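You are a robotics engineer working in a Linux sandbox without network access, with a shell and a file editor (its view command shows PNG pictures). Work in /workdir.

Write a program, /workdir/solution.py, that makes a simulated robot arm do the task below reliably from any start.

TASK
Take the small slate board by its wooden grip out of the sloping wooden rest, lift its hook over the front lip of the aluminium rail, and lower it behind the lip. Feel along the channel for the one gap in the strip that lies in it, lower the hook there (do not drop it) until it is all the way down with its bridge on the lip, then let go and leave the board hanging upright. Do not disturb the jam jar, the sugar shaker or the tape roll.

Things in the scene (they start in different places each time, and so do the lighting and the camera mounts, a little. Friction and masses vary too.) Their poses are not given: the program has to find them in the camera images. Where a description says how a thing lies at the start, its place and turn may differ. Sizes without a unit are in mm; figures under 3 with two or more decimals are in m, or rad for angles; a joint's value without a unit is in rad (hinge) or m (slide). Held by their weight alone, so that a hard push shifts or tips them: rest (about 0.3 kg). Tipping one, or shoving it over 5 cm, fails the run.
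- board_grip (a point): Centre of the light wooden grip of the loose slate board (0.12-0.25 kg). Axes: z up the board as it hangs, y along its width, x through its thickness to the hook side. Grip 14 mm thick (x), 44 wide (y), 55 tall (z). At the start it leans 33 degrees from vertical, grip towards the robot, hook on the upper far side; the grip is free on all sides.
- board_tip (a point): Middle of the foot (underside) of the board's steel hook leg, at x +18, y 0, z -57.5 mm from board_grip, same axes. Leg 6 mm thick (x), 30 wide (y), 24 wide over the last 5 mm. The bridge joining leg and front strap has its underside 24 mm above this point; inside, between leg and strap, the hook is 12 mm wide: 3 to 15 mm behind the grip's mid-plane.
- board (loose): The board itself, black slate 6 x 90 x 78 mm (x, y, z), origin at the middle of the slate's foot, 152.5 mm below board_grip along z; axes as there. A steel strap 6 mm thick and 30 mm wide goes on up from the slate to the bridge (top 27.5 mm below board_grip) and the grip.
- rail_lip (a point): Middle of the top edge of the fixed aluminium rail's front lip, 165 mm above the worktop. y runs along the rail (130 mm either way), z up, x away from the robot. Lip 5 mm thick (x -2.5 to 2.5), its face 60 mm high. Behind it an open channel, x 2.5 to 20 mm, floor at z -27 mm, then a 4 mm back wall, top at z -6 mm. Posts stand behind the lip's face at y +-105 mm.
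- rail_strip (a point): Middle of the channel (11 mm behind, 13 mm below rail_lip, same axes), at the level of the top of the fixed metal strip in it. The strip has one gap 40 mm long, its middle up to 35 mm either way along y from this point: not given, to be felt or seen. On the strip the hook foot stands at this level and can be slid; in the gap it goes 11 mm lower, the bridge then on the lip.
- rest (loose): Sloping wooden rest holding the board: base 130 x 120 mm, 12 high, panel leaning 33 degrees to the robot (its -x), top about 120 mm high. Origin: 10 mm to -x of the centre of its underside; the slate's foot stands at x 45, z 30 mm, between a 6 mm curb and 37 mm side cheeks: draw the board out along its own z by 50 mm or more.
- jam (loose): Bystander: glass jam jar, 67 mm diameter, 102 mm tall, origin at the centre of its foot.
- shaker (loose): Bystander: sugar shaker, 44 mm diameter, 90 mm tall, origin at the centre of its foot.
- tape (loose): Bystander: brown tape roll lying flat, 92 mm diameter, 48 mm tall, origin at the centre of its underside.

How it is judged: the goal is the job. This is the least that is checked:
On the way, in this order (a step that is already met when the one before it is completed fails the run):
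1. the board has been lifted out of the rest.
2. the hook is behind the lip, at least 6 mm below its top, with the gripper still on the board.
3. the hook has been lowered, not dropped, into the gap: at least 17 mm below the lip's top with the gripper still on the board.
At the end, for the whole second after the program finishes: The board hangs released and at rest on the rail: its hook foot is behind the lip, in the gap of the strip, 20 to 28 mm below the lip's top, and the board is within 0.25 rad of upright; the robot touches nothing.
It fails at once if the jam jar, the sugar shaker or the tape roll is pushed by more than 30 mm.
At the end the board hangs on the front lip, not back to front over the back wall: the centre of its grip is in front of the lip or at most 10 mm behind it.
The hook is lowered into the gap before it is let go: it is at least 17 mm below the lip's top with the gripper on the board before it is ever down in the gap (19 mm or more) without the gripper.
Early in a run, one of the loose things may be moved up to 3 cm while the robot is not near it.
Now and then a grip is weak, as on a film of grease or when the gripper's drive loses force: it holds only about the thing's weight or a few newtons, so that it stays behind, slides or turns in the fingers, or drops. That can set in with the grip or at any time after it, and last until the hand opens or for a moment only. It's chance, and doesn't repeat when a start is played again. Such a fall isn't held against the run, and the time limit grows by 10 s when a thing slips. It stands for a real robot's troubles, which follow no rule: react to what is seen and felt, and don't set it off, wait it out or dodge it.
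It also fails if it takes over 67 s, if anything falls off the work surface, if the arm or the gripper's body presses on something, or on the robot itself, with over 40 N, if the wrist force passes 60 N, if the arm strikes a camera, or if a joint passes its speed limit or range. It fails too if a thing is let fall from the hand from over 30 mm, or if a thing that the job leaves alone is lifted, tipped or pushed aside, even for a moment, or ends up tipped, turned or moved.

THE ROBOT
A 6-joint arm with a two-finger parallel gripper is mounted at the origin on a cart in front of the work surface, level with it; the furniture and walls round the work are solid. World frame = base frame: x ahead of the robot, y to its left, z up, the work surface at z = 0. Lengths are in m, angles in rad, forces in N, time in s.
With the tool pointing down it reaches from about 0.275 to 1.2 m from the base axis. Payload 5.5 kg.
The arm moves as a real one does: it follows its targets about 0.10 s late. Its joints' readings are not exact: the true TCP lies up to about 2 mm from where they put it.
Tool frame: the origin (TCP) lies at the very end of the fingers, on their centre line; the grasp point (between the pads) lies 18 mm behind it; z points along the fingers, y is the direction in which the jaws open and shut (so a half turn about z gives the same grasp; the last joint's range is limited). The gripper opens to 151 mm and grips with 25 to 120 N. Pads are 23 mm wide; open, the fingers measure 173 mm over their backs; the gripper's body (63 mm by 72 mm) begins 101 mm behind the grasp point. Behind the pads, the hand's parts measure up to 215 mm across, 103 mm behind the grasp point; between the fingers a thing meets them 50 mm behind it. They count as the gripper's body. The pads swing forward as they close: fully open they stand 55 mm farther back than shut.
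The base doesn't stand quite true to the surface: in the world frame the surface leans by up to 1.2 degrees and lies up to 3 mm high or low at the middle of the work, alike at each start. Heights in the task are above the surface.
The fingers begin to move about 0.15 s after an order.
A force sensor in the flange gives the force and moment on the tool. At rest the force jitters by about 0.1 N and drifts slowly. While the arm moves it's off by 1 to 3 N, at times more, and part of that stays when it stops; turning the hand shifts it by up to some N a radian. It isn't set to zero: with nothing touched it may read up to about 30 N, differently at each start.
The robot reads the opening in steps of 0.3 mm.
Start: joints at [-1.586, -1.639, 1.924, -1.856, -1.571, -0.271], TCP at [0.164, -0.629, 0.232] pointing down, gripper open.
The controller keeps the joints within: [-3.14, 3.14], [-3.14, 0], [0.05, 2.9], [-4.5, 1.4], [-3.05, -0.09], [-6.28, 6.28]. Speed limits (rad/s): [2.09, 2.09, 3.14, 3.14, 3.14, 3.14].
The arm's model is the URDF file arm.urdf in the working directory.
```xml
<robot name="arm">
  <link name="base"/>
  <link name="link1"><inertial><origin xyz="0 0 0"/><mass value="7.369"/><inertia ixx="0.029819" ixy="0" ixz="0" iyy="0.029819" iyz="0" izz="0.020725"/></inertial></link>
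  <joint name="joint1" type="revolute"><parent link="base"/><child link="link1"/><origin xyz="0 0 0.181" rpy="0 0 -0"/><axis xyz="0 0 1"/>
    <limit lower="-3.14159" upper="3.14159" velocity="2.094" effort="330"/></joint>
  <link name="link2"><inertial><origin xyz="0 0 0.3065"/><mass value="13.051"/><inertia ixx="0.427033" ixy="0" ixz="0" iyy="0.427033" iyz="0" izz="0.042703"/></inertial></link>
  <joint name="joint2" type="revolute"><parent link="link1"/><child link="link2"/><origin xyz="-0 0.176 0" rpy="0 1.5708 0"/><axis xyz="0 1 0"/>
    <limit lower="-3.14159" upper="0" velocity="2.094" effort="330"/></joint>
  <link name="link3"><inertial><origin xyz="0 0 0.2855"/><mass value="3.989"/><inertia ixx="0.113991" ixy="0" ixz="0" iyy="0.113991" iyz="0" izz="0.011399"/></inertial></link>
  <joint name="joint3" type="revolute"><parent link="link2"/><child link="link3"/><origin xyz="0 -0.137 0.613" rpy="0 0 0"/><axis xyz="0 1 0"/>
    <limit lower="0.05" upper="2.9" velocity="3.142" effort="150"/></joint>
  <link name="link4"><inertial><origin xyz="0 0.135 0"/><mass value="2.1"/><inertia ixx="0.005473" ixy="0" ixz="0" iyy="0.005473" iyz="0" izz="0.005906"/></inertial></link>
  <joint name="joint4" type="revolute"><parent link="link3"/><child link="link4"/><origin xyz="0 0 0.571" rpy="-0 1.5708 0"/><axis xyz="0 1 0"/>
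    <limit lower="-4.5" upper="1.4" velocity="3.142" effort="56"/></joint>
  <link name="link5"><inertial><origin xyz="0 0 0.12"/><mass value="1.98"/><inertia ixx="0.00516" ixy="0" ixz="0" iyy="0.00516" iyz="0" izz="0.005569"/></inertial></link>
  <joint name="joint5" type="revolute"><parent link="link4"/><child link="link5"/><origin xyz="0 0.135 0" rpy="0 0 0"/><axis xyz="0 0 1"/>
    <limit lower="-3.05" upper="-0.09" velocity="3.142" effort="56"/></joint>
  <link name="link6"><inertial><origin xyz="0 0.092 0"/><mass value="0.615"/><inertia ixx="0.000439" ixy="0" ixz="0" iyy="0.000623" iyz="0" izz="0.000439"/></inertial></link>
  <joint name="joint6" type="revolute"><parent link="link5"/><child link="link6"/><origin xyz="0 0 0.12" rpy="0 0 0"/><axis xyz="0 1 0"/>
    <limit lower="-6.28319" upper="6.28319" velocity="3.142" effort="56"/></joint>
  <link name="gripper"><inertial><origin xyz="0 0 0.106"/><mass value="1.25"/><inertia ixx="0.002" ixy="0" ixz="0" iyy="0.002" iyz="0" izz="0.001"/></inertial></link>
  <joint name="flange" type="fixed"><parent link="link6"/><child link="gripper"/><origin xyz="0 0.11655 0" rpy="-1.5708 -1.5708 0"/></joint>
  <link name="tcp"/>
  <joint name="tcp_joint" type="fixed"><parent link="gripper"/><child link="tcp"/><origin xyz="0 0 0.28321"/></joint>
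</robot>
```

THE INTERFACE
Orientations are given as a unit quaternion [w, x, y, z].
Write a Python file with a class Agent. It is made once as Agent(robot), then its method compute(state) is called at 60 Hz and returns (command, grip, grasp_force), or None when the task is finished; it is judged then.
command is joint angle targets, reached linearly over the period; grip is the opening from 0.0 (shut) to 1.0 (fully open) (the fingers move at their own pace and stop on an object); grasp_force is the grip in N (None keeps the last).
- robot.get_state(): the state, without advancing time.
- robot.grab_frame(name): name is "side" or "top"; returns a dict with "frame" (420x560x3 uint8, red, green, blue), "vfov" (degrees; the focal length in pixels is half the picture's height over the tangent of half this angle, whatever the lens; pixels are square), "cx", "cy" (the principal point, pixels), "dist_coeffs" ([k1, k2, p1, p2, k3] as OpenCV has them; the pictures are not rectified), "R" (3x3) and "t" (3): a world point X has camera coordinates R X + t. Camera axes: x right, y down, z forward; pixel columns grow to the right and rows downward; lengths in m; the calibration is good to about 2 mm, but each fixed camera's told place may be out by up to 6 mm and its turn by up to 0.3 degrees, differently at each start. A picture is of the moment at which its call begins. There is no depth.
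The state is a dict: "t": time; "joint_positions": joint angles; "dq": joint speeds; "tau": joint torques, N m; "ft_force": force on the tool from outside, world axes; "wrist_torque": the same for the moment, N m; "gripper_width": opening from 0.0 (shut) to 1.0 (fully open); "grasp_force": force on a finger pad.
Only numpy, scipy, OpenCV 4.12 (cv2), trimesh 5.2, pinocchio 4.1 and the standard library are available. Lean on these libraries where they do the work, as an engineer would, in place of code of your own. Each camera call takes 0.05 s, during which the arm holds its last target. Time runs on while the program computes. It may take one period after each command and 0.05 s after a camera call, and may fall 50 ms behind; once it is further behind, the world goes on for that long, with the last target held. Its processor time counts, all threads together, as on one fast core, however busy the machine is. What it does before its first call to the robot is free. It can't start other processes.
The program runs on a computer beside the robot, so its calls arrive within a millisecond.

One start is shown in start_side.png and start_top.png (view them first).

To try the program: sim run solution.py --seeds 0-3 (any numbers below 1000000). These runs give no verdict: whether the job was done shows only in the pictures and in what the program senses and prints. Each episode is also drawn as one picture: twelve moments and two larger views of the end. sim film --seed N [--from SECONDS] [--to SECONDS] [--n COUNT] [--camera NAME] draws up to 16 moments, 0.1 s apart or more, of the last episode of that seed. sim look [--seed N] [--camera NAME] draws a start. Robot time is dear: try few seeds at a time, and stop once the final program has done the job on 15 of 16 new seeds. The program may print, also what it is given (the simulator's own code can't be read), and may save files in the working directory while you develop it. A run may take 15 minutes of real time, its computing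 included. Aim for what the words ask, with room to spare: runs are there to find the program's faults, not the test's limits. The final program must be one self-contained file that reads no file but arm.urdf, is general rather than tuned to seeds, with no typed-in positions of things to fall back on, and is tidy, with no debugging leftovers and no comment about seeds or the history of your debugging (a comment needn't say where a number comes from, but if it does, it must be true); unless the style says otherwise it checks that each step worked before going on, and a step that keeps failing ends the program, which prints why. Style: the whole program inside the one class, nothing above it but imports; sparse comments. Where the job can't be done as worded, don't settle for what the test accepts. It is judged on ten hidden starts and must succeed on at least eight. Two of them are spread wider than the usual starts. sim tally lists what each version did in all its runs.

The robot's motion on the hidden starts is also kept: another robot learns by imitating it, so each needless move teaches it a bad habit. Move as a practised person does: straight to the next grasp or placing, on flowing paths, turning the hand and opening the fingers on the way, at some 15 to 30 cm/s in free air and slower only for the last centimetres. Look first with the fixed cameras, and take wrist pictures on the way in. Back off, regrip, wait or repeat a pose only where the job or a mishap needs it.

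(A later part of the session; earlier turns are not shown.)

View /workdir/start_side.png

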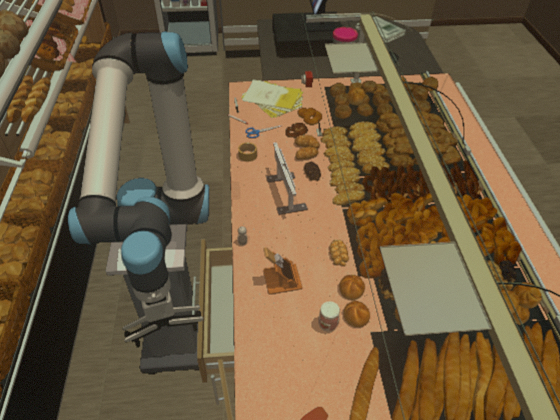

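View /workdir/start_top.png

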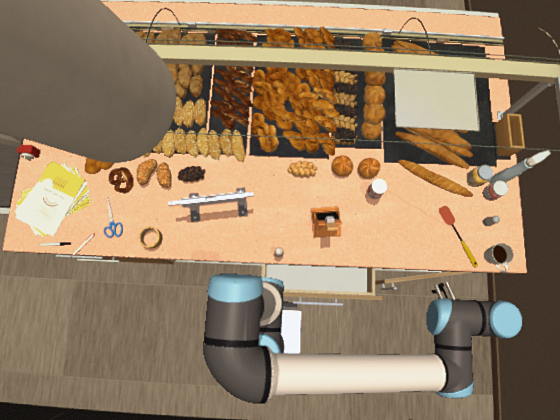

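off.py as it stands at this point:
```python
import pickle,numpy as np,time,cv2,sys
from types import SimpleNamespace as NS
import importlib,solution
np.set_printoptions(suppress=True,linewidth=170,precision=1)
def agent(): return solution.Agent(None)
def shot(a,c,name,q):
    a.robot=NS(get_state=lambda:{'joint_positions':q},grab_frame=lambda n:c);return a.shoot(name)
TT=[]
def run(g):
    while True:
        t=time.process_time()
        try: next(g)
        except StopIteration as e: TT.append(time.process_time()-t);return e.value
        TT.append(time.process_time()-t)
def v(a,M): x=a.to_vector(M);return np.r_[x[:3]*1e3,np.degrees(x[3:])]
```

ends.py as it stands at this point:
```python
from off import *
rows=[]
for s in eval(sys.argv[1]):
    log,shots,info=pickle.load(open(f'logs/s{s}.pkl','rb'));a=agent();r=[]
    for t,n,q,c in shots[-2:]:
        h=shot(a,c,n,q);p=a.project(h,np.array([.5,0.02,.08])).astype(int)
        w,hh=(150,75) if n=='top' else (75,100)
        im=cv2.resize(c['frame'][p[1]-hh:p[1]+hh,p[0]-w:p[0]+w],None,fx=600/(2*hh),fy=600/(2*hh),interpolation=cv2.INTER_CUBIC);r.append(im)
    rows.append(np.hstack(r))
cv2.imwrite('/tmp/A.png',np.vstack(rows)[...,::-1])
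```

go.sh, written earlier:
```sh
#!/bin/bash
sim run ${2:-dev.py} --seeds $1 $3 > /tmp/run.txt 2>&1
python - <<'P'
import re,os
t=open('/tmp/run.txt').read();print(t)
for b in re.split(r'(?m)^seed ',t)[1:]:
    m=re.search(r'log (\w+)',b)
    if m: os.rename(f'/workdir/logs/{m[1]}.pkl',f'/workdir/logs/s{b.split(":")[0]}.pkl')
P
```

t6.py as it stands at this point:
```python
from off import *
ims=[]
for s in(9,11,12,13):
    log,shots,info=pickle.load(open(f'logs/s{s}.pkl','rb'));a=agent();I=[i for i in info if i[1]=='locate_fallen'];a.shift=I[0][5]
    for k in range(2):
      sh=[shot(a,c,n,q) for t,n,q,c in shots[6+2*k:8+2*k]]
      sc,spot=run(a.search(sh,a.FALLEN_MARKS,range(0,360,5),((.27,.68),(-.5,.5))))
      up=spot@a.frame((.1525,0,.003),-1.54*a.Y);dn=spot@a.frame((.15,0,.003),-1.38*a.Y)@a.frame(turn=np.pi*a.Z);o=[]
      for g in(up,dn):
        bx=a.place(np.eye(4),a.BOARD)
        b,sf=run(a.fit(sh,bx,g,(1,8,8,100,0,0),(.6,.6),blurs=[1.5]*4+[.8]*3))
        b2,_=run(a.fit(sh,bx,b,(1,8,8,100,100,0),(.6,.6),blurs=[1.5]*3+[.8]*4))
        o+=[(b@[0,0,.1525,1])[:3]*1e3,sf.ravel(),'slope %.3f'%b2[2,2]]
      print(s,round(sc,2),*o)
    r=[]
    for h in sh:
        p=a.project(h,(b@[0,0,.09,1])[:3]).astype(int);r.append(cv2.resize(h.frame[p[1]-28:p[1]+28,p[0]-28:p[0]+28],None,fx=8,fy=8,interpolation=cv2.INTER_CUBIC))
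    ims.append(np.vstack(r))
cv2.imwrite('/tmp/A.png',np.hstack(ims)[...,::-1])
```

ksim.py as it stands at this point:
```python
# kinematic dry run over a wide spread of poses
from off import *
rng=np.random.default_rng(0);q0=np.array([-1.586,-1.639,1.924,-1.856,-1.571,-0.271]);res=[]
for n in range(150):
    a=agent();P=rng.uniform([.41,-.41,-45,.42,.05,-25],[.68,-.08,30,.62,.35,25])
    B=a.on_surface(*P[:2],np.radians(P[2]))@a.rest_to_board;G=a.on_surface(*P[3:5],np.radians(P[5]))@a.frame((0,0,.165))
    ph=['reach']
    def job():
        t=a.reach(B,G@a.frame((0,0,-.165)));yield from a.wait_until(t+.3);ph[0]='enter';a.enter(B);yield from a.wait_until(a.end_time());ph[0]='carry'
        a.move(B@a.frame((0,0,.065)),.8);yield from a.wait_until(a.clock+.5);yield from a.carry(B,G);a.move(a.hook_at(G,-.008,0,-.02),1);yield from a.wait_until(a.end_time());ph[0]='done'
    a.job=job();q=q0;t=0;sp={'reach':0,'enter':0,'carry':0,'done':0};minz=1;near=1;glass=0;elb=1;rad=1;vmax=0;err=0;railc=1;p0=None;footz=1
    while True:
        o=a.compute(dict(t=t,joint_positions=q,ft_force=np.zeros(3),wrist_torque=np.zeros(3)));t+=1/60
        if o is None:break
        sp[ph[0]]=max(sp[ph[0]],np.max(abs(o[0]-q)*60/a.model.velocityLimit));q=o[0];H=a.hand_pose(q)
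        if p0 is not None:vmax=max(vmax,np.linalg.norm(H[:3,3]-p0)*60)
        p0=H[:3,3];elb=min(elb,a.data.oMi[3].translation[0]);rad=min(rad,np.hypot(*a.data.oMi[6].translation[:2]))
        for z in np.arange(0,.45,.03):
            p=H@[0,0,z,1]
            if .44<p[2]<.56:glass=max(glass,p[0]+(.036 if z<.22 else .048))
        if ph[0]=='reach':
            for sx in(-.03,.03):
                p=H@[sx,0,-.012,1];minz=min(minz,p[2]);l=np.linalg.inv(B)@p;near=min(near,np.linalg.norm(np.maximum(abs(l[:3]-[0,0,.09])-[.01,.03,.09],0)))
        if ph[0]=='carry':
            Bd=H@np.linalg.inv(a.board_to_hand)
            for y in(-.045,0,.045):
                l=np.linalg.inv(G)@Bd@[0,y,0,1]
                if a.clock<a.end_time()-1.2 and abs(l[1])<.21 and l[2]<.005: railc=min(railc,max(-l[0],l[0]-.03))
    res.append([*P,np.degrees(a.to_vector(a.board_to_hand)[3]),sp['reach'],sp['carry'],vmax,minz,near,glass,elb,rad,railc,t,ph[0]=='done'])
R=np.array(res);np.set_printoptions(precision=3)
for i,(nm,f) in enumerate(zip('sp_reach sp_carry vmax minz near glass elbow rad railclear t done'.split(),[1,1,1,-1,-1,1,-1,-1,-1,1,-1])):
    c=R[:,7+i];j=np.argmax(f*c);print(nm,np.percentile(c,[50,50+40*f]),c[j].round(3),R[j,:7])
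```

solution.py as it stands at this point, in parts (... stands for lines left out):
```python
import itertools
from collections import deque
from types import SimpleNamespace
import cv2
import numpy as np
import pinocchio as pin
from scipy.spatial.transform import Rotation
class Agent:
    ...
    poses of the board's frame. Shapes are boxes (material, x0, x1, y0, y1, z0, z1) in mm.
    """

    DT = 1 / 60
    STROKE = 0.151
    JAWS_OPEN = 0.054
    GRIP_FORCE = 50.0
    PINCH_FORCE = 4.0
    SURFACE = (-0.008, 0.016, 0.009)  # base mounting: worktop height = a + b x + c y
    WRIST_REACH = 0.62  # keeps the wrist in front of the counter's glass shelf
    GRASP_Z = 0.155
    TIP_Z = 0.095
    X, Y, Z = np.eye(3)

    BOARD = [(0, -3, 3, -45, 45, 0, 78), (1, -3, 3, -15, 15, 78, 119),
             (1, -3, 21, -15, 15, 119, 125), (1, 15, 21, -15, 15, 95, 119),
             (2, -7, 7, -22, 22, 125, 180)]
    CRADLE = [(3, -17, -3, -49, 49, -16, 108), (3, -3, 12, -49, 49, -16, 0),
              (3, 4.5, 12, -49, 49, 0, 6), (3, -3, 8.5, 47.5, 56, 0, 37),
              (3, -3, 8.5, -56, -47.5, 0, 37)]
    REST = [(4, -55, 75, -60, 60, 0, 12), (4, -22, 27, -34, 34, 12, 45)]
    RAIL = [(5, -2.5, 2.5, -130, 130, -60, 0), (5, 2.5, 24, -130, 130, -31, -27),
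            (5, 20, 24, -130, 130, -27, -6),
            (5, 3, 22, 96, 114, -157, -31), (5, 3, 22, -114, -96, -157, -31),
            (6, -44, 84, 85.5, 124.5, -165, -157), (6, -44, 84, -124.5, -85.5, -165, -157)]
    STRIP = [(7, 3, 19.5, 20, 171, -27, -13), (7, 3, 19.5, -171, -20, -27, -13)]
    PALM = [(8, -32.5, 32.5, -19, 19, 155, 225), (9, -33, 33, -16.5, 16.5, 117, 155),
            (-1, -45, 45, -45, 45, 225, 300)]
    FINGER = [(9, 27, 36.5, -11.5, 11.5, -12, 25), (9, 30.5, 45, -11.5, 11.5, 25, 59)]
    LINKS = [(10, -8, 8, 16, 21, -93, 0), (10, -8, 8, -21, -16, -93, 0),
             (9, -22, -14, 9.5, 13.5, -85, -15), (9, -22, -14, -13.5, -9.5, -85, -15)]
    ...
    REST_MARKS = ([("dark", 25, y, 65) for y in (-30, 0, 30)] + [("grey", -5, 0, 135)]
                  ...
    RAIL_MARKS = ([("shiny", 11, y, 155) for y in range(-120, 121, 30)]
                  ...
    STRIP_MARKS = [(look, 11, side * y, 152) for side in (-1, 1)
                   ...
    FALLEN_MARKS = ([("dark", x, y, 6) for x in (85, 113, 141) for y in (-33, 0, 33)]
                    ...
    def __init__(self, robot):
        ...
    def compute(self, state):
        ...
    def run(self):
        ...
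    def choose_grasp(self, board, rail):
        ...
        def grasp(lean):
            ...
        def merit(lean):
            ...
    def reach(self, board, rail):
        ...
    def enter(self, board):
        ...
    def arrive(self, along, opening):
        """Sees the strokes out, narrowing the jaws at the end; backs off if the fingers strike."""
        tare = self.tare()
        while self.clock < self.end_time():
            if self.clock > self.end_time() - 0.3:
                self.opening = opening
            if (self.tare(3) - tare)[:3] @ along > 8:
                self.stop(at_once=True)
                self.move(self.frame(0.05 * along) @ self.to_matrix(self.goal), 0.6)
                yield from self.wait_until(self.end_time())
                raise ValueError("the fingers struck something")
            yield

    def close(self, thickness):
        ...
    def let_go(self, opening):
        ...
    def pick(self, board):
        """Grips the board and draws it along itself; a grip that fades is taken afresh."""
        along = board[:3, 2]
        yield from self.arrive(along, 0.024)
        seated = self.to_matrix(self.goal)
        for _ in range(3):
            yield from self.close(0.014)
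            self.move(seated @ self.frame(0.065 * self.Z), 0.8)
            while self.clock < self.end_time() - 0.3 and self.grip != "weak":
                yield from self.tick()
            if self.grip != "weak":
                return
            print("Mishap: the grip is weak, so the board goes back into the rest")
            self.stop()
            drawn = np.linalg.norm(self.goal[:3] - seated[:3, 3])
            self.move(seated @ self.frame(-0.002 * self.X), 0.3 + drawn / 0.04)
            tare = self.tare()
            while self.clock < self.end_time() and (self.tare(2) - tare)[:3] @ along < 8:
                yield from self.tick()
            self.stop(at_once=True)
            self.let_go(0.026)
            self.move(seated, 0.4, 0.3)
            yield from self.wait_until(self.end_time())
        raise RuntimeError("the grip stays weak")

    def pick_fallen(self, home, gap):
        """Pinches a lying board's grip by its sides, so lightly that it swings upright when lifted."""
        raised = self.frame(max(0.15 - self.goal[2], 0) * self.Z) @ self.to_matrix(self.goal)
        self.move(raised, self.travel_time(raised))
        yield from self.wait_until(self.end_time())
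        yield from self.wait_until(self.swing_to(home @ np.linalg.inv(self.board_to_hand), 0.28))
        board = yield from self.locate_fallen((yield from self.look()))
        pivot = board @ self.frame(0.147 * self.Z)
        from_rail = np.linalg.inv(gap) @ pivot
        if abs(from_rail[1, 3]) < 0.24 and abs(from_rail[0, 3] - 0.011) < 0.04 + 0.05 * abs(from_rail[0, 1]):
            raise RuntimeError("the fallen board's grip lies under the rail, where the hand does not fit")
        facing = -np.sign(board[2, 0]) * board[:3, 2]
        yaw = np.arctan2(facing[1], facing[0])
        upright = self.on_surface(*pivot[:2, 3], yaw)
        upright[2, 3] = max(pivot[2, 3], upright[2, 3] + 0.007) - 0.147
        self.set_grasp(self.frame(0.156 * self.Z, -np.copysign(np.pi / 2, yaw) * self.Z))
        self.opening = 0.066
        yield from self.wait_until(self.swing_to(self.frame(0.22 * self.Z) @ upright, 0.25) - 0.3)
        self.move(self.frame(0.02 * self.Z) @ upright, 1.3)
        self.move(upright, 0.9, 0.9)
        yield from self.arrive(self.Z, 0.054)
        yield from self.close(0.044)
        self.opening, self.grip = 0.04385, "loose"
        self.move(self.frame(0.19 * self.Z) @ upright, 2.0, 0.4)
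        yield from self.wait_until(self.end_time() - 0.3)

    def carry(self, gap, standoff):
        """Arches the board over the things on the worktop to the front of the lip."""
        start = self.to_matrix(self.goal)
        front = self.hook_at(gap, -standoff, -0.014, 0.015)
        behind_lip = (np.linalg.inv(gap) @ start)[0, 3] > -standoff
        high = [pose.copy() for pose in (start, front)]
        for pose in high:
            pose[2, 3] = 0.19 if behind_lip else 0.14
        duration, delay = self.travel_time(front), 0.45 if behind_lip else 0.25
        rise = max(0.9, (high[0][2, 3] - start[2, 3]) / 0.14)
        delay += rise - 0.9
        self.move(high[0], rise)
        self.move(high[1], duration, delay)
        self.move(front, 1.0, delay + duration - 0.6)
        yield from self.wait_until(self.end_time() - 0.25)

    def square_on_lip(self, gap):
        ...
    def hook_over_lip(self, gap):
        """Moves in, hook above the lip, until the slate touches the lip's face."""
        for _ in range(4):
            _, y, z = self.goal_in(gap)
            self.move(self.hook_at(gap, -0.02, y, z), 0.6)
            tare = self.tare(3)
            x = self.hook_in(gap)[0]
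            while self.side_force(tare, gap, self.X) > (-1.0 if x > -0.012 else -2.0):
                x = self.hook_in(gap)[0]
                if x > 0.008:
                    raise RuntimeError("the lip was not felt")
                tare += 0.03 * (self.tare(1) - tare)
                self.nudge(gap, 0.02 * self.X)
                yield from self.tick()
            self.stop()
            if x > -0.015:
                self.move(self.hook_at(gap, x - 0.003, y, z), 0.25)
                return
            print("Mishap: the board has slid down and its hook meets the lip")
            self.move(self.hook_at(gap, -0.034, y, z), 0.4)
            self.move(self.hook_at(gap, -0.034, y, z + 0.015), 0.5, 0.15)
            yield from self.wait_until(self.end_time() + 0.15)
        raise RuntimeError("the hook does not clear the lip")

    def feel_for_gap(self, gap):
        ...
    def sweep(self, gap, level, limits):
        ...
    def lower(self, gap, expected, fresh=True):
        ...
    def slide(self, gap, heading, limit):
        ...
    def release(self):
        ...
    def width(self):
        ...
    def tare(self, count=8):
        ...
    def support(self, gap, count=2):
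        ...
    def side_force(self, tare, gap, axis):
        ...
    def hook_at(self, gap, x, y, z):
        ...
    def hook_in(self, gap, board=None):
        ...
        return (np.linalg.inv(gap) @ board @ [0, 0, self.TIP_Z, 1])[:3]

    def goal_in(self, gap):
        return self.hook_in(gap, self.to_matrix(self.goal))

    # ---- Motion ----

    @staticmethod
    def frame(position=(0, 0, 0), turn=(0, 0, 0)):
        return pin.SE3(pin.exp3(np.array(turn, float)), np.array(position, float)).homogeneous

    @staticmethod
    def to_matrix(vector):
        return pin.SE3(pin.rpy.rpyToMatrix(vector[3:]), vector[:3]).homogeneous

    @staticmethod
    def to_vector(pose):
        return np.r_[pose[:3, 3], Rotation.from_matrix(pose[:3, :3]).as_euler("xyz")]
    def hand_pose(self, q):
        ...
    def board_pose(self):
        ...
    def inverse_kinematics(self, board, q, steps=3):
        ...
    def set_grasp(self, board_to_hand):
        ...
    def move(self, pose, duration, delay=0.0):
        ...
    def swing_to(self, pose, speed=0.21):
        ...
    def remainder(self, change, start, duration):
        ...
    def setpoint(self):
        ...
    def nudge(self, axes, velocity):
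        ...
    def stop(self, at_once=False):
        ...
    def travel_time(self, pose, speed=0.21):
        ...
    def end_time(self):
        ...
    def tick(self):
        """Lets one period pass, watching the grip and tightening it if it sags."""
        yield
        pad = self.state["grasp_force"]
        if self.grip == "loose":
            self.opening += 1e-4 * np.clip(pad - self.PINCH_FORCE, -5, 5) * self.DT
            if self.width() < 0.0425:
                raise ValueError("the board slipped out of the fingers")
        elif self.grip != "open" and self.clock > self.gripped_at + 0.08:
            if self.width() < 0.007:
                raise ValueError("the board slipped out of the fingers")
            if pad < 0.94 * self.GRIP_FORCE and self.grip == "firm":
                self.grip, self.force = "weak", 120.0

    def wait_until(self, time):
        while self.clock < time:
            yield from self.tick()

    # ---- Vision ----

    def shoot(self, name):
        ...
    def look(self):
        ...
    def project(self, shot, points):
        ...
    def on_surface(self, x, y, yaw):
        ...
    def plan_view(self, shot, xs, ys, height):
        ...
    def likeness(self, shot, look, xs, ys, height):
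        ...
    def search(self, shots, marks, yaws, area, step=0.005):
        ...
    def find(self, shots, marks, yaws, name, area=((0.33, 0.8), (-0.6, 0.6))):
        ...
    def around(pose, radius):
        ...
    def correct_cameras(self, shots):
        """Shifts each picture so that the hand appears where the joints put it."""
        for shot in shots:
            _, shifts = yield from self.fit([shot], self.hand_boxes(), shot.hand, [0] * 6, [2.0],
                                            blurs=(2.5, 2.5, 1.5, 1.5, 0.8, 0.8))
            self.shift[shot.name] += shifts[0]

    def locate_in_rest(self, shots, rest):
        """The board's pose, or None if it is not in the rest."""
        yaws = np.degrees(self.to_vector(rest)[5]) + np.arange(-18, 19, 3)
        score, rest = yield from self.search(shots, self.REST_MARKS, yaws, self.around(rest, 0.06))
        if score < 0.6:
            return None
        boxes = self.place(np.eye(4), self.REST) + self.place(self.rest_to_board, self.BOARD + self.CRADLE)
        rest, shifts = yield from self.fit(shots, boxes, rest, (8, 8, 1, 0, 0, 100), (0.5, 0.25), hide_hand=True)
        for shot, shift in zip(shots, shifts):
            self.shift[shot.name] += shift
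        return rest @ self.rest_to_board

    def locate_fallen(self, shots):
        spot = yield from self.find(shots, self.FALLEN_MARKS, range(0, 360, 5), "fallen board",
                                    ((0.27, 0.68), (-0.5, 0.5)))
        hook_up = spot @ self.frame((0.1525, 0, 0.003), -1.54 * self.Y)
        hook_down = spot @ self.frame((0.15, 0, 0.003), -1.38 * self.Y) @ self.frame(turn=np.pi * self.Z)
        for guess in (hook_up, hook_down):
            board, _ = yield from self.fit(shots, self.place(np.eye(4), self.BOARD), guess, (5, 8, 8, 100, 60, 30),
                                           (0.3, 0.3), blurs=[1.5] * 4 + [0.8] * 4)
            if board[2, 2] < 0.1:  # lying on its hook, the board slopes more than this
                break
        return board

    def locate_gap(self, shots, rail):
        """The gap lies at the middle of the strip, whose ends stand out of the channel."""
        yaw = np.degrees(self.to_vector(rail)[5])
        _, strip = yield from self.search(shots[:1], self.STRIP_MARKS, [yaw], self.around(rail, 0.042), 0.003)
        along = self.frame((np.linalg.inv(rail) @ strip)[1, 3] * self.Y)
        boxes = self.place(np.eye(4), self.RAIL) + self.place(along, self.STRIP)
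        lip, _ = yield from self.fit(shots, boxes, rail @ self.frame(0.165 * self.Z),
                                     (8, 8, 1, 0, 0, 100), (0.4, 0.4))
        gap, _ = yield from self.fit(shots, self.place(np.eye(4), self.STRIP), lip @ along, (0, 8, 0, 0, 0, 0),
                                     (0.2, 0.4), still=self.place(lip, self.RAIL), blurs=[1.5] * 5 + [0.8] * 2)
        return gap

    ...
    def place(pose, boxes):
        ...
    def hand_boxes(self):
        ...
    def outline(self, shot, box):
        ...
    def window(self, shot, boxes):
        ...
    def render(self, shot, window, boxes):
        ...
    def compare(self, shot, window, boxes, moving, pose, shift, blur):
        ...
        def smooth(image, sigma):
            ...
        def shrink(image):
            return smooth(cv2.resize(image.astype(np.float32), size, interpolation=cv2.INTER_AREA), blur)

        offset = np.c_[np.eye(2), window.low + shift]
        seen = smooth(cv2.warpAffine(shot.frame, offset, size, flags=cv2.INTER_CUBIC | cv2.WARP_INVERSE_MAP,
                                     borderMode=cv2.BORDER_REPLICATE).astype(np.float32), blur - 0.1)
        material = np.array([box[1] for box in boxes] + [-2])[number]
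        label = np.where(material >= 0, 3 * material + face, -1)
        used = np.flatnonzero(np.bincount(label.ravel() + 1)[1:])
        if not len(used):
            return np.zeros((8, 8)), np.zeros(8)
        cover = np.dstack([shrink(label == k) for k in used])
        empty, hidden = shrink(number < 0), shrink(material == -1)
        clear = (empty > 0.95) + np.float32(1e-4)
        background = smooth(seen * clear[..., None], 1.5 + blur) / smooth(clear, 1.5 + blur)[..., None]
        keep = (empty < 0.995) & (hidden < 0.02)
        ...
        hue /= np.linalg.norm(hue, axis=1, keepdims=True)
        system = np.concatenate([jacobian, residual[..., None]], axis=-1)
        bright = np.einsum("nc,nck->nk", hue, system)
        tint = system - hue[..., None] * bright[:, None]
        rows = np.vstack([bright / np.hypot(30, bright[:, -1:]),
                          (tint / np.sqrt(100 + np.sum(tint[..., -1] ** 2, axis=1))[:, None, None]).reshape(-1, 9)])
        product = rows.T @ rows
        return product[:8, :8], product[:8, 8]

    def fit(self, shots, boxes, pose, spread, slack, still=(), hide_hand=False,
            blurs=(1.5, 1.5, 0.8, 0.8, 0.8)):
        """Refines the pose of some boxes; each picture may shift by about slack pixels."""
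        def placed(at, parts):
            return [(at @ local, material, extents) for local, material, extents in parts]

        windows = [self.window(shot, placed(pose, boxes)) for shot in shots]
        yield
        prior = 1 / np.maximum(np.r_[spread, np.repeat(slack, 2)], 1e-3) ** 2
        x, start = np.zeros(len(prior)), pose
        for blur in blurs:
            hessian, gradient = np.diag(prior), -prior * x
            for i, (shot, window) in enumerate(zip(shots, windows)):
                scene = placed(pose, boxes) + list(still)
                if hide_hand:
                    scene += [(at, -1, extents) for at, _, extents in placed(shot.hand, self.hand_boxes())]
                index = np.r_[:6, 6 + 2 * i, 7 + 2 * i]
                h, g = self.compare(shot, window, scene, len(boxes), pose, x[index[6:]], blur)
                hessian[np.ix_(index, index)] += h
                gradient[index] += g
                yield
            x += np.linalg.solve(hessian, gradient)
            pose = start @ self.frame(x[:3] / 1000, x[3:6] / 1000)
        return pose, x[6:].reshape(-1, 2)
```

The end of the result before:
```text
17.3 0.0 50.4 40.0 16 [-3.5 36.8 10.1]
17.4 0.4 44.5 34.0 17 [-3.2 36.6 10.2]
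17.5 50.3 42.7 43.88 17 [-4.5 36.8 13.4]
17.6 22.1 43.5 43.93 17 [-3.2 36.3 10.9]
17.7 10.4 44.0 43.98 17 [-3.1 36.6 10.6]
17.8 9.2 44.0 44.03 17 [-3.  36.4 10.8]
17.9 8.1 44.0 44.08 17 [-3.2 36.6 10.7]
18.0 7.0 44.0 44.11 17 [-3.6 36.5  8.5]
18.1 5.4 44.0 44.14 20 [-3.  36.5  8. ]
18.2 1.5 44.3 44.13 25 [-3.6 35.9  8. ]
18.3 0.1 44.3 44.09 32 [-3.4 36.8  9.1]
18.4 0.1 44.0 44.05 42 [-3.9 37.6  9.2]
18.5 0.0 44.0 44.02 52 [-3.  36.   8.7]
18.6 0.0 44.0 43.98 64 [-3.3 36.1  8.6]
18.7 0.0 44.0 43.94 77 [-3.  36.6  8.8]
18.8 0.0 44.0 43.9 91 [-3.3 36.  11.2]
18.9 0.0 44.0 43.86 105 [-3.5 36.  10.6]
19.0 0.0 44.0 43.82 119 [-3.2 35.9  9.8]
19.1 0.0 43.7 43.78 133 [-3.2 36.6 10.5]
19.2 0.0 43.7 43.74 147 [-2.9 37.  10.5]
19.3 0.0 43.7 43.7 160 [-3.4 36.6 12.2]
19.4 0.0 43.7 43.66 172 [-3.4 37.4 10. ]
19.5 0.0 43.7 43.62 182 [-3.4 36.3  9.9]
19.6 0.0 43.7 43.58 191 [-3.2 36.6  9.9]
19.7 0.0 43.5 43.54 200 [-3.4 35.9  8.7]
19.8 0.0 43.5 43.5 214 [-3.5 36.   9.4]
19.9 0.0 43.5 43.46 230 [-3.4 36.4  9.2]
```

```bash
cd /workdir; python - <<'E'
s=open('solution.py').read()
def sub(a,b,new):
    global s
    i=s.index(a);j=s.index(b,i);s=s[:i]+new+s[j:]
def rep(a,b):
    global s
    assert s.count(a)==1,a;s=s.replace(a,b)
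rep("(1, -3, 3, -15, 15, 78, 119)","(1, -3.2, 3.2, -15, 15, 68, 119)")
rep("return np.zeros((8, 8)), np.zeros(8)","return np.zeros((8, 8)), np.zeros(8), 1.0")
rep("return product[:8, :8], product[:8, 8]","return product[:8, :8], product[:8, 8], product[8, 8] / len(residual)")
rep("h, g = self.compare(","h, g, cost = self.compare(")
rep("hessian, gradient = np.diag(prior), -prior * x","hessian, gradient, misfit = np.diag(prior), -prior * x, 0.0")
rep("                gradient[index] += g\n","                gradient[index] += g\n                misfit += cost\n")
rep("return pose, x[6:].reshape(-1, 2)","return SimpleNamespace(pose=pose, shifts=x[6:].reshape(-1, 2), misfit=misfit)")
rep("_, shifts = yield from self.fit([shot]","hand = yield from self.fit([shot]")
rep("                                            blurs=(2.5","                                       blurs=(2.5")
rep("+= shifts[0]","+= hand.shifts[0]")
rep("rest, shifts = yield from self.fit(","rest = yield from self.fit(");rep("zip(shots, shifts)","zip(shots, rest.shifts)");rep("return rest @ self.rest_to_board","return rest.pose @ self.rest_to_board")
sub("        lip, _ =","    @staticmethod\n    def place",'''        lip = yield from self.fit(shots, boxes, rail @ self.frame(0.165 * self.Z), (8, 8, 1, 0, 0, 100), (0.4, 0.4))
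        gap = yield from self.fit(shots, self.place(np.eye(4), self.STRIP), lip.pose @ along, (0, 8, 0, 0, 0, 0),
                                  (0.2, 0.4), still=self.place(lip.pose, self.RAIL), blurs=[1.5] * 5 + [0.8] * 2)
        return gap.pose

''')
sub("        for guess in (hook_up","    def locate_gap",'''        fits = []
        for guess in (hook_up, hook_down):
            fits.append((yield from self.fit(shots, self.place(np.eye(4), self.BOARD), guess, (1, 8, 8, 100, 8, 0),
                                             (0.5, 0.5), blurs=[1.5] * 3 + [0.8] * 3)))
        return min(fits, key=lambda fit: fit.misfit).pose

''')
sub('''        pad = self.state["grasp_force"]''',"    def wait_until",'''        if self.grip == "open" or self.clock < self.gripped_at + 0.08:
            return
        pad = self.state["grasp_force"]
        if self.width() < 0.007 or (self.grip == "loose" and pad < 0.1):
            raise ValueError("the board slipped out of the fingers")
        if self.grip == "firm" and pad < 0.94 * self.GRIP_FORCE:
            self.grip, self.force = "weak", 120.0

''')
rep("    PINCH_FORCE = 4.0\n","    PINCH = 0.04385  # this opening presses the grip's sides with a few newtons\n")
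rep('0.04385, "loose"','self.PINCH, "loose"')
rep("self.frame(0.156 * self.Z, -np","self.frame(0.16 * self.Z, -np")
open('solution.py','w').write(s)
E
cat > t6.py <<'E'
from off import *
for s in eval(sys.argv[1]):
    log,shots,info=pickle.load(open(f'logs/s{s}.pkl','rb'));a=agent();I=[i for i in info if i[1]=='locate_fallen'];a.shift=I[0][5]
    f=a.fit
    def fit(*x,**k):
        r=yield from f(*x,**k);print('%.3f'%r.misfit,(r.pose@[0,0,.1525,1])[:3]*1e3,end=' ');return r
    a.fit=fit
    for k in range(len(I)):
      print(s,end=': ');run(a.locate_fallen([shot(a,c,n,q) for t,n,q,c in shots[6+2*k:8+2*k]]));print()
E
python t6.py 9,11,12,13
```

```text
9: 0.769 [ 463.4 -154.4   13.5] 0.546 [ 464.  -155.3   30.8] 
9: 0.761 [ 463.5 -154.3   13.4] 0.536 [ 464.  -155.    30.6] 
9: 0.749 [ 463.  -153.9   12.5] 0.564 [ 463.6 -154.7   30.3] 
11: 0.477 [336.7  66.6   5.3] 0.653 [337.4  64.1  25.2] 
11: 0.458 [337.   64.4   5.3] 0.642 [337.7  61.6  24.8] 
11: 0.453 [337.   62.8   5.4] 0.647 [337.7  60.2  24.8] 
12: 0.582 [323.8 276.8   6.6] 0.867 [324.2 273.1  30.4] 
12: 0.579 [324.1 274.5   7.5] 0.887 [324.9 271.5  31. ] 
12: 0.584 [324.4 272.6   6.4] 0.878 [325.1 269.5  30.5] 
13: 0.453 [625.1 229.1  15.4] 0.363 [622.7 226.   33.6] 
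13: 0.459 [626.  231.2  15.1] 0.380 [623.6 228.3  33.2] 
13: 0.437 [625.9 233.2  14.8] 0.392 [623.5 230.4  32.8]
```

```bash
cd /workdir; cat > faults.json <<'E'
{"0c8a31":{"tag":"carry","dt":0.6,"w":18,"dur":0.35},"0999f0":{"tag":"hook_over_lip","dt":0.0,"w":18,"dur":0.35},"12c063":{"tag":"carry","dt":1.0,"w":18,"dur":0.35},"05db6a":{"tag":"carry","dt":1.3,"w":18,"dur":0.35},"007047":{"tag":"carry","dt":1.0,"w":15,"dur":0.06}}
E
time ./go.sh 8,9,11,12,13 fault.py; python ends.py 8,9,11,12,13,14;  python -c "
import cv2,numpy as np
a=cv2.imread('/tmp/A.png');a=cv2.resize(a,None,fx=.55,fy=.55,interpolation=cv2.INTER_AREA);h=a.shape[0]//2
cv2.imwrite('/tmp/A.png',np.hstack([a[:h],a[h:2*h]]))"
```

View /tmp/A.png

```text
seed 8: stopped at 6.69 s: the force at the wrist passed 60 N (6.69 s)
  peaks (forces smoothed over 0.04 s; joint_speed as a share of its limit): {'wrist_N': 60.63, 'joint_speed': 0.64}
  printed:
    FAULT {'tag': 'carry', 'dt': 1.0, 'w': 15, 'dur': 0.06}
    2.82 locate_in_rest [ 581.1 -177.4   29.7    0.2  -34.    19.8] moved [-0.7  7.6  1.9] shift [0.2 0.6] [0.1 1.9] lean 0.0
    3.28 locate_gap [450.1 178.9 166.    0.6  -0.8  -8.4]
    4.17 close contact w 13.7 peakF [1.5 1.  2. ]
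seed 9: ran (28.29 s, 0.38 s of it while the program computed)
  peaks (forces smoothed over 0.04 s; joint_speed as a share of its limit): {'wrist_N': 16.59, 'joint_speed': 0.45}
  printed:
    FAULT {'tag': 'carry', 'dt': 0.6, 'w': 18, 'dur': 0.35}
    3.00 locate_in_rest [ 674.8 -242.5   30.8    0.5  -34.     4.4] moved [ 0.4 -5.9 -1.3] shift [-0.1 -1.3] [-2.6 -1.5] lean 0.0
    3.47 locate_gap [578.1 112.  167.4   0.7  -0.8 -15. ]
    4.33 close contact w 17.5 peakF [1.2 1.  2.3]
    Mishap: the board slipped out of the fingers
    6.92 locate_in_rest none
    10.77 locate_fallen grip [ 464.5 -149.7   31.4] z [-95.9 -22.3  17.3] x [-17.2  -2.4 -98.5]
    15.28 close contact w 43.5 peakF [0.8 0.7 3.8]
    17.40 pick_fallen pad 4.3 w 44.0
    22.85 close contact w 44.0 peakF [1.3 0.8 1. ]
    22.85 square_on_lip pad 28.3 w 42.7
    22.93 hook_over_lip [ -5.7 -14.   16.7] 
    23.92 lower [ -8.6 -14.    0.6] 
    24.42 slide [-8.8 -8.3  0.4] free
    25.52 lower [ -9.2  -1.9 -11.9] 
    26.52 done
    grip force range 0..54
    log 0c8a31
seed 11: ran (28.07 s)
  peaks (forces smoothed over 0.04 s; joint_speed as a share of its limit): {'wrist_N': 9.58, 'joint_speed': 0.59}
  printed:
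    FAULT {'tag': 'carry', 'dt': 1.0, 'w': 18, 'dur': 0.35}
    2.88 locate_in_rest [ 488.9 -228.8   27.8    1.1  -33.5  -30.4] moved [ 5.3 -1.1 -5.8] shift [-0.   2.4] [-0.2 -0.9] lean 35.0
    3.35 locate_gap [491.8 258.8 167.4   0.5  -0.9   0.5]
    4.22 close contact w 13.7 peakF [1.7 0.8 2.6]
    Mishap: the board slipped out of the fingers
    7.20 locate_in_rest none
    11.60 locate_fallen grip [356.6  69.8   5.9] z [-87.6  48.1   2. ] x [  0.9  -2.4 100. ]
    16.35 close contact w 44.5 peakF [1.6 1.6 6.3]
    18.45 pick_fallen pad 4.4 w 44.0
    21.52 close contact w 44.0 peakF [0.7 0.8 0.5]
    21.52 square_on_lip pad 31.3 w 43.0
    22.82 hook_over_lip [  3.9 -14.   16.8] 
    24.05 lower [  0.8 -14.   -6.2] 
    24.72 slide [ 0.6 -6.  -6.5] free
    25.67 lower [  0.8   0.4 -17. ] 
    26.67 done
    grip force range 0..53
    log 12c063
seed 12: ran (28.18 s)
  peaks (forces smoothed over 0.04 s; joint_speed as a share of its limit): {'wrist_N': 12.02, 'joint_speed': 0.61}
  printed:
    FAULT {'tag': 'hook_over_lip', 'dt': 0.0, 'w': 18, 'dur': 0.35}
    2.50 locate_in_rest [ 518.1 -283.8   27.9    0.8  -33.8  -10.5] moved [ 4.3 -5.7 -4. ] shift [-1.3  0. ] [-2.1 -0.3] lean 5.0
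    2.97 locate_gap [473.1 289.9 167.2   0.5  -0.9   1.2]
    3.85 close contact w 14.5 peakF [1.6 1.7 2.5]
    Mishap: the board slipped out of the fingers
    9.05 locate_in_rest none
    13.97 locate_fallen grip [397.5 135.7   7.7] z [-23.8 -97.1   2. ] x [ -1.    2.3 100. ]
    19.03 close contact w 45.5 peakF [ 3.5  0.8 13.5]
    21.13 pick_fallen pad 4.0 w 44.0
    25.27 close contact w 44.0 peakF [0.6 1.3 0.8]
    25.27 square_on_lip pad 31.4 w 43.0
    Giving up: the lip was not felt
    26.78 done
    grip force range 0..125
    log 0999f0
seed 13: ran (28.23 s)
  peaks (forces smoothed over 0.04 s; joint_speed as a share of its limit): {'wrist_N': 16.79, 'joint_speed': 0.45}
  printed:
    FAULT {'tag': 'carry', 'dt': 1.3, 'w': 18, 'dur': 0.35}
    3.00 locate_in_rest [ 671.4 -217.2   30.6    0.4  -34.    12.3] moved [-2.  -1.7 -5.5] shift [-0.9 -0.9] [-1.9 -0.9] lean 0.0
    3.47 locate_gap [481.8 269.8 167.1   0.3  -1.   10.6]
    4.28 close contact w 13.7 peakF [1.3 1.3 2.5]
    Mishap: the board slipped out of the fingers
    7.57 locate_in_rest none
    11.87 locate_fallen grip [675.  102.   35.4] z [86.3 46.  20.9] x [ 17.3  11.9 -97.8]
    17.28 close contact w 44.5 peakF [0.7 1.2 2.8]
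    19.38 pick_fallen pad 4.1 w 44.0
    22.95 close contact w 44.0 peakF [1.2 0.5 1. ]
    22.95 square_on_lip pad 28.8 w 43.0
    23.03 hook_over_lip [ -5.7 -14.   16.7] 
    24.13 lower [ -8.9 -14.   -2.9] 
    24.80 slide [-9.1 -6.  -3.2] free
    25.85 lower [ -9.9   0.4 -15.6] 
    26.83 done
    grip force range 0..54
    log 05db6a
seed 8 drawn, picture: /workdir/pics/film_55_8.png
seed 9 drawn, picture: /workdir/pics/film_55_9.png
seed 11 drawn, picture: /workdir/pics/film_55_11.png
seed 12 drawn, picture: /workdir/pics/film_55_12.png
seed 13 drawn, picture: /workdir/pics/film_55_13.png
5 run


real	1m34.063s
user	0m0.071s
sys	0m0.018s
```

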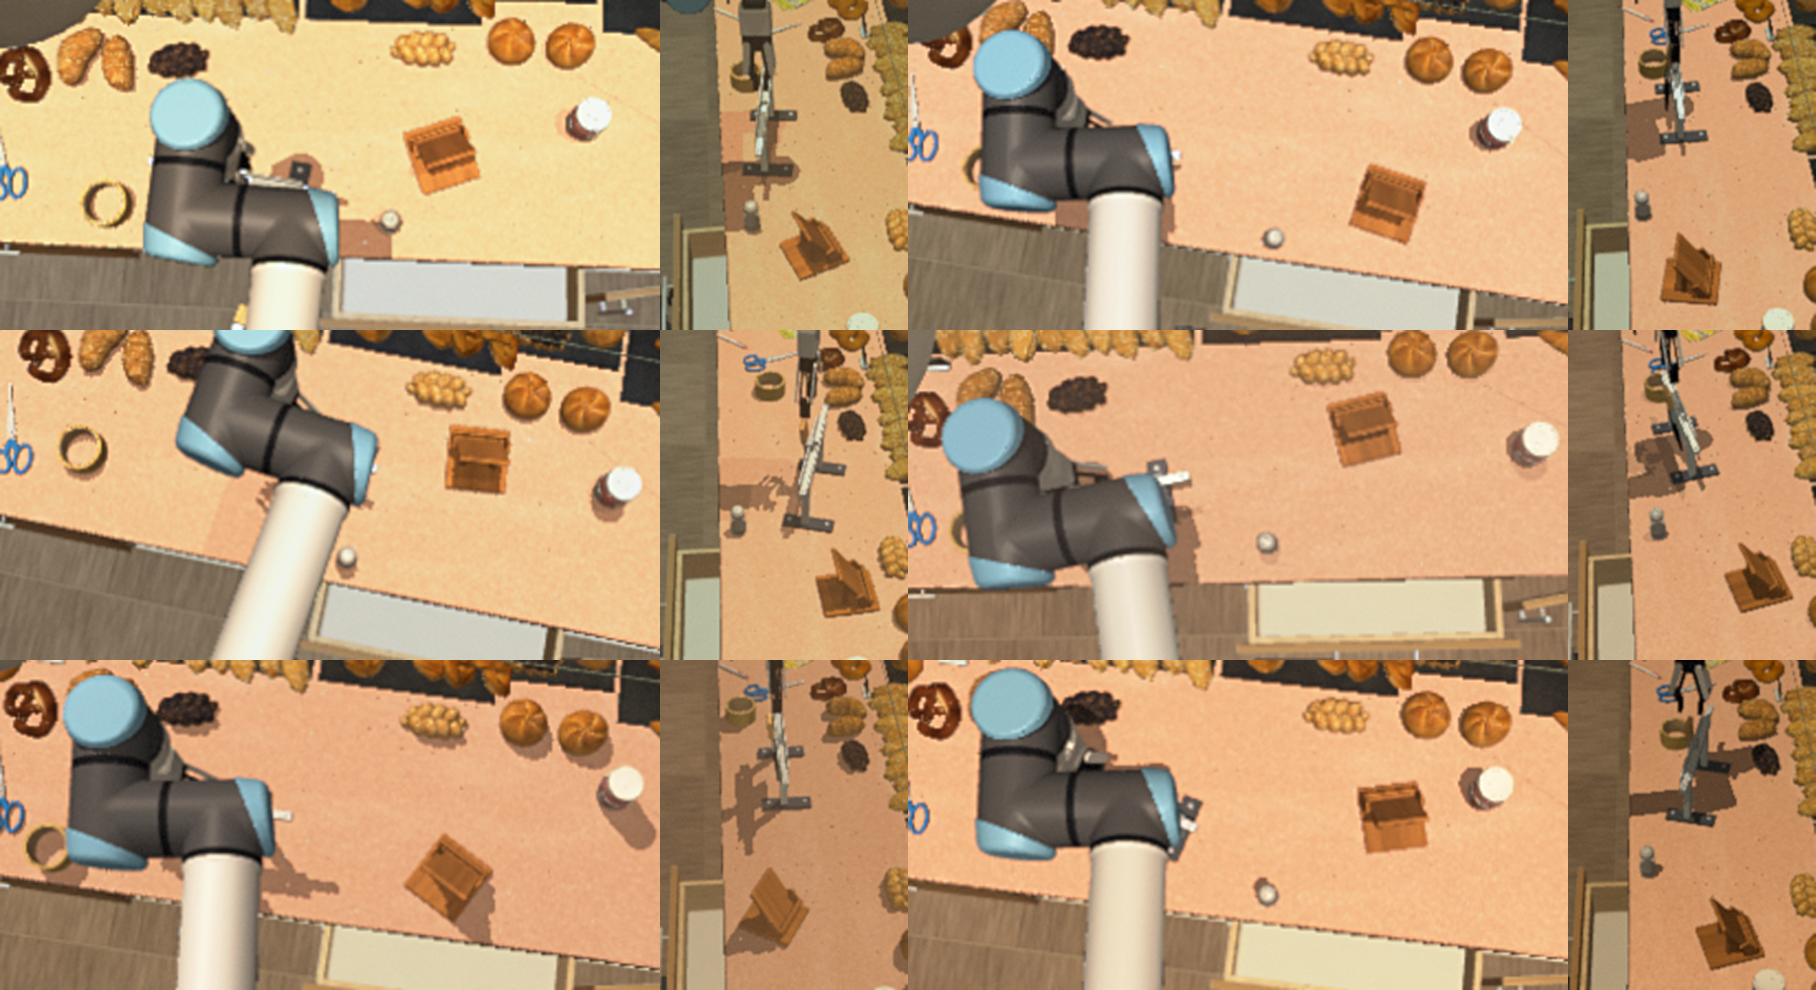

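```bash
cd /workdir; python - <<'E'
s=open('solution.py').read()
def rep(a,b):
    global s
    assert s.count(a)==1,a;s=s.replace(a,b)
rep("pose[2, 3] = 0.19 if behind_lip else 0.14","pose[2, 3] = 0.22 if behind_lip else 0.145  # clear even if the board slides in the fingers")
rep("delay + duration - 0.6)","delay + duration - (0.5 if behind_lip else 0.6))")
rep("        duration, delay = self.travel_time(front), 0.45 if behind_lip else 0.25\n","")
rep("        rise = max(0.9, (high[0][2, 3] - start[2, 3]) / 0.14)\n        delay += rise - 0.9\n","        rise = max(0.9, (high[0][2, 3] - start[2, 3]) / 0.16)\n        duration, delay = self.travel_time(front), rise - (0.5 if behind_lip else 0.65)\n")
rep("(np.linalg.inv(gap) @ start)[0, 3] > -standoff","(np.linalg.inv(gap) @ start)[0, 3] > -0.025")
rep("if x > 0.008:","if x > 0.02:")
rep('''        yield from self.wait_until(self.end_time() - 0.3)

    def carry''','''        yield from self.wait_until(self.end_time())
        self.set_grasp(self.frame(0.01 * self.Z) @ self.board_to_hand)  # it settles lower as it swings

    def carry''')
open('solution.py','w').write(s)
s=open('ksim.py').read()
s=s.replace("a.carry(B,G)","a.carry(G,.032)").replace(".44<p[2]",".36<p[2]").replace("l[2]<.005","l[2]<.04").replace("a.clock<a.end_time()-1.2 and abs","a.goal_in(G)[0]<-.02 and abs")
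open('ksim.py','w').write(s)
E
OMP_NUM_THREADS=1 python ksim.py
cat > faults.json <<'E'
{"0999f0":{"tag":"hook_over_lip","dt":0.0,"w":18,"dur":0.35},"05db6a":{"tag":"carry","dt":2.0,"w":15,"dur":0.03},"007047":{"tag":"carry","dt":1.0,"w":15,"dur":0.06},"06b36a":{"tag":"lower","dt":0.1,"w":14.02},"0f7ab1":{"tag":"slide","dt":0.0,"w":14.02}}
E
time ./go.sh 7,8,12,13,14 fault.py
```

```text
sp_reach [0.198 0.345] 0.45 [  0.413  -0.29  -39.103   0.551   0.132  10.133 -30.   ]
sp_carry [0.452 0.65 ] 0.65 [  0.433  -0.135  14.032   0.468   0.313 -22.072  10.   ]
vmax [0.325 0.338] 0.362 [  0.464  -0.099 -17.617   0.441   0.239  21.358 -35.   ]
minz [0.191 0.189] 0.187 [  0.43   -0.387  20.164   0.547   0.199 -16.823   0.   ]
near [0.04  0.039] 0.039 [ 0.649 -0.119 -3.782  0.561  0.185 15.072  0.   ]
glass [0.573 0.629] 0.652 [  0.648  -0.241 -19.178   0.619   0.145 -15.864   0.   ]
elbow [-0.294 -0.354] -0.392 [  0.421  -0.168   1.078   0.426   0.266 -24.2    20.   ]
rad [0.343 0.295] 0.236 [  0.421  -0.168   1.078   0.426   0.266 -24.2    20.   ]
railclear [0.023 0.013] -0.015 [ 0.517 -0.11  -2.895  0.536  0.108  1.301 20.   ]
t [7.942 8.568] 8.967 [  0.664  -0.294 -12.665   0.48    0.343  -6.757   0.   ]
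done [1. 1.] 1.0 [  0.582  -0.321 -41.927   0.423   0.294  20.638   0.   ]
seed 7: ran (14.62 s)
  peaks (forces smoothed over 0.04 s; joint_speed as a share of its limit): {'wrist_N': 6.47, 'joint_speed': 0.4}
  printed:
    FAULT {'tag': 'lower', 'dt': 0.1, 'w': 14.02}
    3.33 locate_in_rest [ 507.9 -130.6   28.6    1.   -33.7  -21.1] moved [ 1.3 -4.5  3.4] shift [-0.5 -0.2] [-1.8 -0.7] lean -30.0
    3.80 locate_gap [522.4 251.5 167.5   0.6  -0.8  -7.4]
    4.65 close contact w 18.6 peakF [2.3 1.3 3. ]
    8.28 hook_over_lip [ -5.4 -14.   14.8] 
    8.88 lower [ -8.8 -14.    9. ] 
    Mishap: the grip gives way, so the hook goes straight to the gap
    12.23 lower [ -8.4   1.2 -27.2] 
    13.22 done
    grip force range 1..50
    log 06b36a
seed 8: ran (16.17 s)
  peaks (forces smoothed over 0.04 s; joint_speed as a share of its limit): {'wrist_N': 17.2, 'joint_speed': 0.64}
  printed:
    FAULT {'tag': 'carry', 'dt': 1.0, 'w': 15, 'dur': 0.06}
    2.82 locate_in_rest [ 581.1 -177.4   29.7    0.2  -34.    19.8] moved [-0.7  7.6  1.9] shift [0.2 0.6] [0.1 1.9] lean 0.0
    3.28 locate_gap [450.1 178.9 166.    0.6  -0.8  -8.4]
    4.17 close contact w 13.7 peakF [1.5 1.  2. ]
    Mishap: the board has slid down and its hook meets the lip
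    9.35 hook_over_lip [ -3.  -14.   29.8] 
    Mishap: the grip gives way, so the hook goes straight to the gap
    11.87 lower [-6.1  1.1 -6.4] 
    12.38 slide [-6.2  6.8 -6.5] wall
    13.38 slide [-6.1 -4.2 -6.4] wall
    14.77 done
    grip force range 0..131
    log 007047
seed 12: ran (38.8 s)
  peaks (forces smoothed over 0.04 s; joint_speed as a share of its limit): {'wrist_N': 11.64, 'joint_speed': 0.61}
  printed:
    FAULT {'tag': 'hook_over_lip', 'dt': 0.0, 'w': 18, 'dur': 0.35}
    2.50 locate_in_rest [ 518.1 -283.8   27.9    0.8  -33.8  -10.5] moved [ 4.3 -5.7 -4. ] shift [-1.3  0. ] [-2.1 -0.3] lean 5.0
    2.97 locate_gap [473.1 289.9 167.2   0.5  -0.9   1.2]
    3.85 close contact w 14.5 peakF [1.6 1.7 2.5]
    Mishap: the board slipped out of the fingers
    9.08 locate_in_rest none
    14.00 locate_fallen grip [335.5 250.9   7.9] z [-95.7 -29.1   1.8] x [  1.7   0.6 100. ]
    19.47 close contact w 49.3 peakF [1.7 1.5 8.2]
    21.87 pick_fallen pad 4.4 w 44.0
    24.62 close contact w 44.0 peakF [0.8 0.5 0.5]
    24.62 square_on_lip pad 31.0 w 43.0
    24.75 hook_over_lip [ -5.1 -14.   16.8] 
    25.92 lower [ -8.  -14.   -4.6] 
    27.88 slide [-8.  12.2 -4.8] end
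    28.12 lower [-7.9 13.6 -4.8] 
    31.70 slide [ -8.  -35.2  -4.6] end
    31.95 lower [ -7.9 -36.5  -4.7] 
    37.17 slide [-8.  35.1 -4.9] end
    37.40 lower [-7.9 36.4 -4.9] 
    Giving up: the gap was not found
    37.40 done
    grip force range 0..53
    log 0999f0
seed 13: ran (17.92 s)
  peaks (forces smoothed over 0.04 s; joint_speed as a share of its limit): {'wrist_N': 8.26, 'joint_speed': 0.45}
  printed:
    FAULT {'tag': 'carry', 'dt': 2.0, 'w': 15, 'dur': 0.03}
    3.00 locate_in_rest [ 671.4 -217.2   30.6    0.4  -34.    12.3] moved [-2.  -1.7 -5.5] shift [-0.9 -0.9] [-1.9 -0.9] lean 0.0
    3.47 locate_gap [481.8 269.8 167.1   0.3  -1.   10.6]
    4.28 close contact w 13.7 peakF [1.3 1.3 2.5]
    8.65 hook_over_lip [ -6.1 -14.   14.8] 
    Mishap: the grip gives way, so the hook goes straight to the gap
    11.40 lower [ -9.2   1.  -19.7] 
    12.15 slide [ -9.3  10.  -19.5] end
    12.38 lower [ -9.2  11.3 -19.6] 
    13.50 slide [ -9.5  -2.7 -20.2] free
    13.75 lower [ -9.4  -5.5 -20.8] 
    13.88 slide [ -9.3  -8.3 -20.6] end
    14.22 lower [ -9.1 -10.9 -21. ] 
    14.42 slide [ -9.2  -9.5 -21.2] free
    14.72 lower [ -9.4  -5.8 -22.6] 
    14.92 slide [ -9.5  -1.8 -22.7] free
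    15.20 lower [ -9.5   1.7 -23.8] 
    15.20 slide [ -9.5   1.7 -23.8] end
    15.52 lower [ -9.1   4.6 -24.2] 
    The grip is too weak to feel the gap's ends; the board is left where the gap was seen
    16.52 done
    grip force range 0..123
    log 05db6a
seed 14: ran (15.37 s)
  peaks (forces smoothed over 0.04 s; joint_speed as a share of its limit): {'wrist_N': 6.02, 'joint_speed': 0.53}
  printed:
    FAULT {'tag': 'slide', 'dt': 0.0, 'w': 14.02}
    2.57 locate_in_rest [ 604.1 -267.8   29.3    0.3  -34.    13.8] moved [ 0.9  1.6 -4. ] shift [-1.9  0.1] [-0.9  0.7] lean 0.0
    3.03 locate_gap [509.4 251.  167.4   0.7  -0.8 -14.8]
    3.87 close contact w 14.5 peakF [1.6 1.2 1.6]
    8.60 hook_over_lip [ -2.7 -14.   14.9] 
    10.30 lower [ -5.8 -13.9 -12.8] 
    10.48 slide [ -5.8 -12.7 -12.8] end
    10.63 lower [ -6.  -11.5 -13. ] 
    Mishap: the grip gives way, so the hook goes straight to the gap
    12.98 lower [ -5.8   1.2 -25.6] 
    13.97 done
    grip force range 0..51
    log 0f7ab1
seed 7 drawn, picture: /workdir/pics/film_60_7.png
seed 8 drawn, picture: /workdir/pics/film_60_8.png
seed 12 drawn, picture: /workdir/pics/film_60_12.png
seed 13 drawn, picture: /workdir/pics/film_60_13.png
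seed 14 drawn, picture: /workdir/pics/film_60_14.png
5 run


real	1m7.981s
user	0m0.057s
sys	0m0.008s
```

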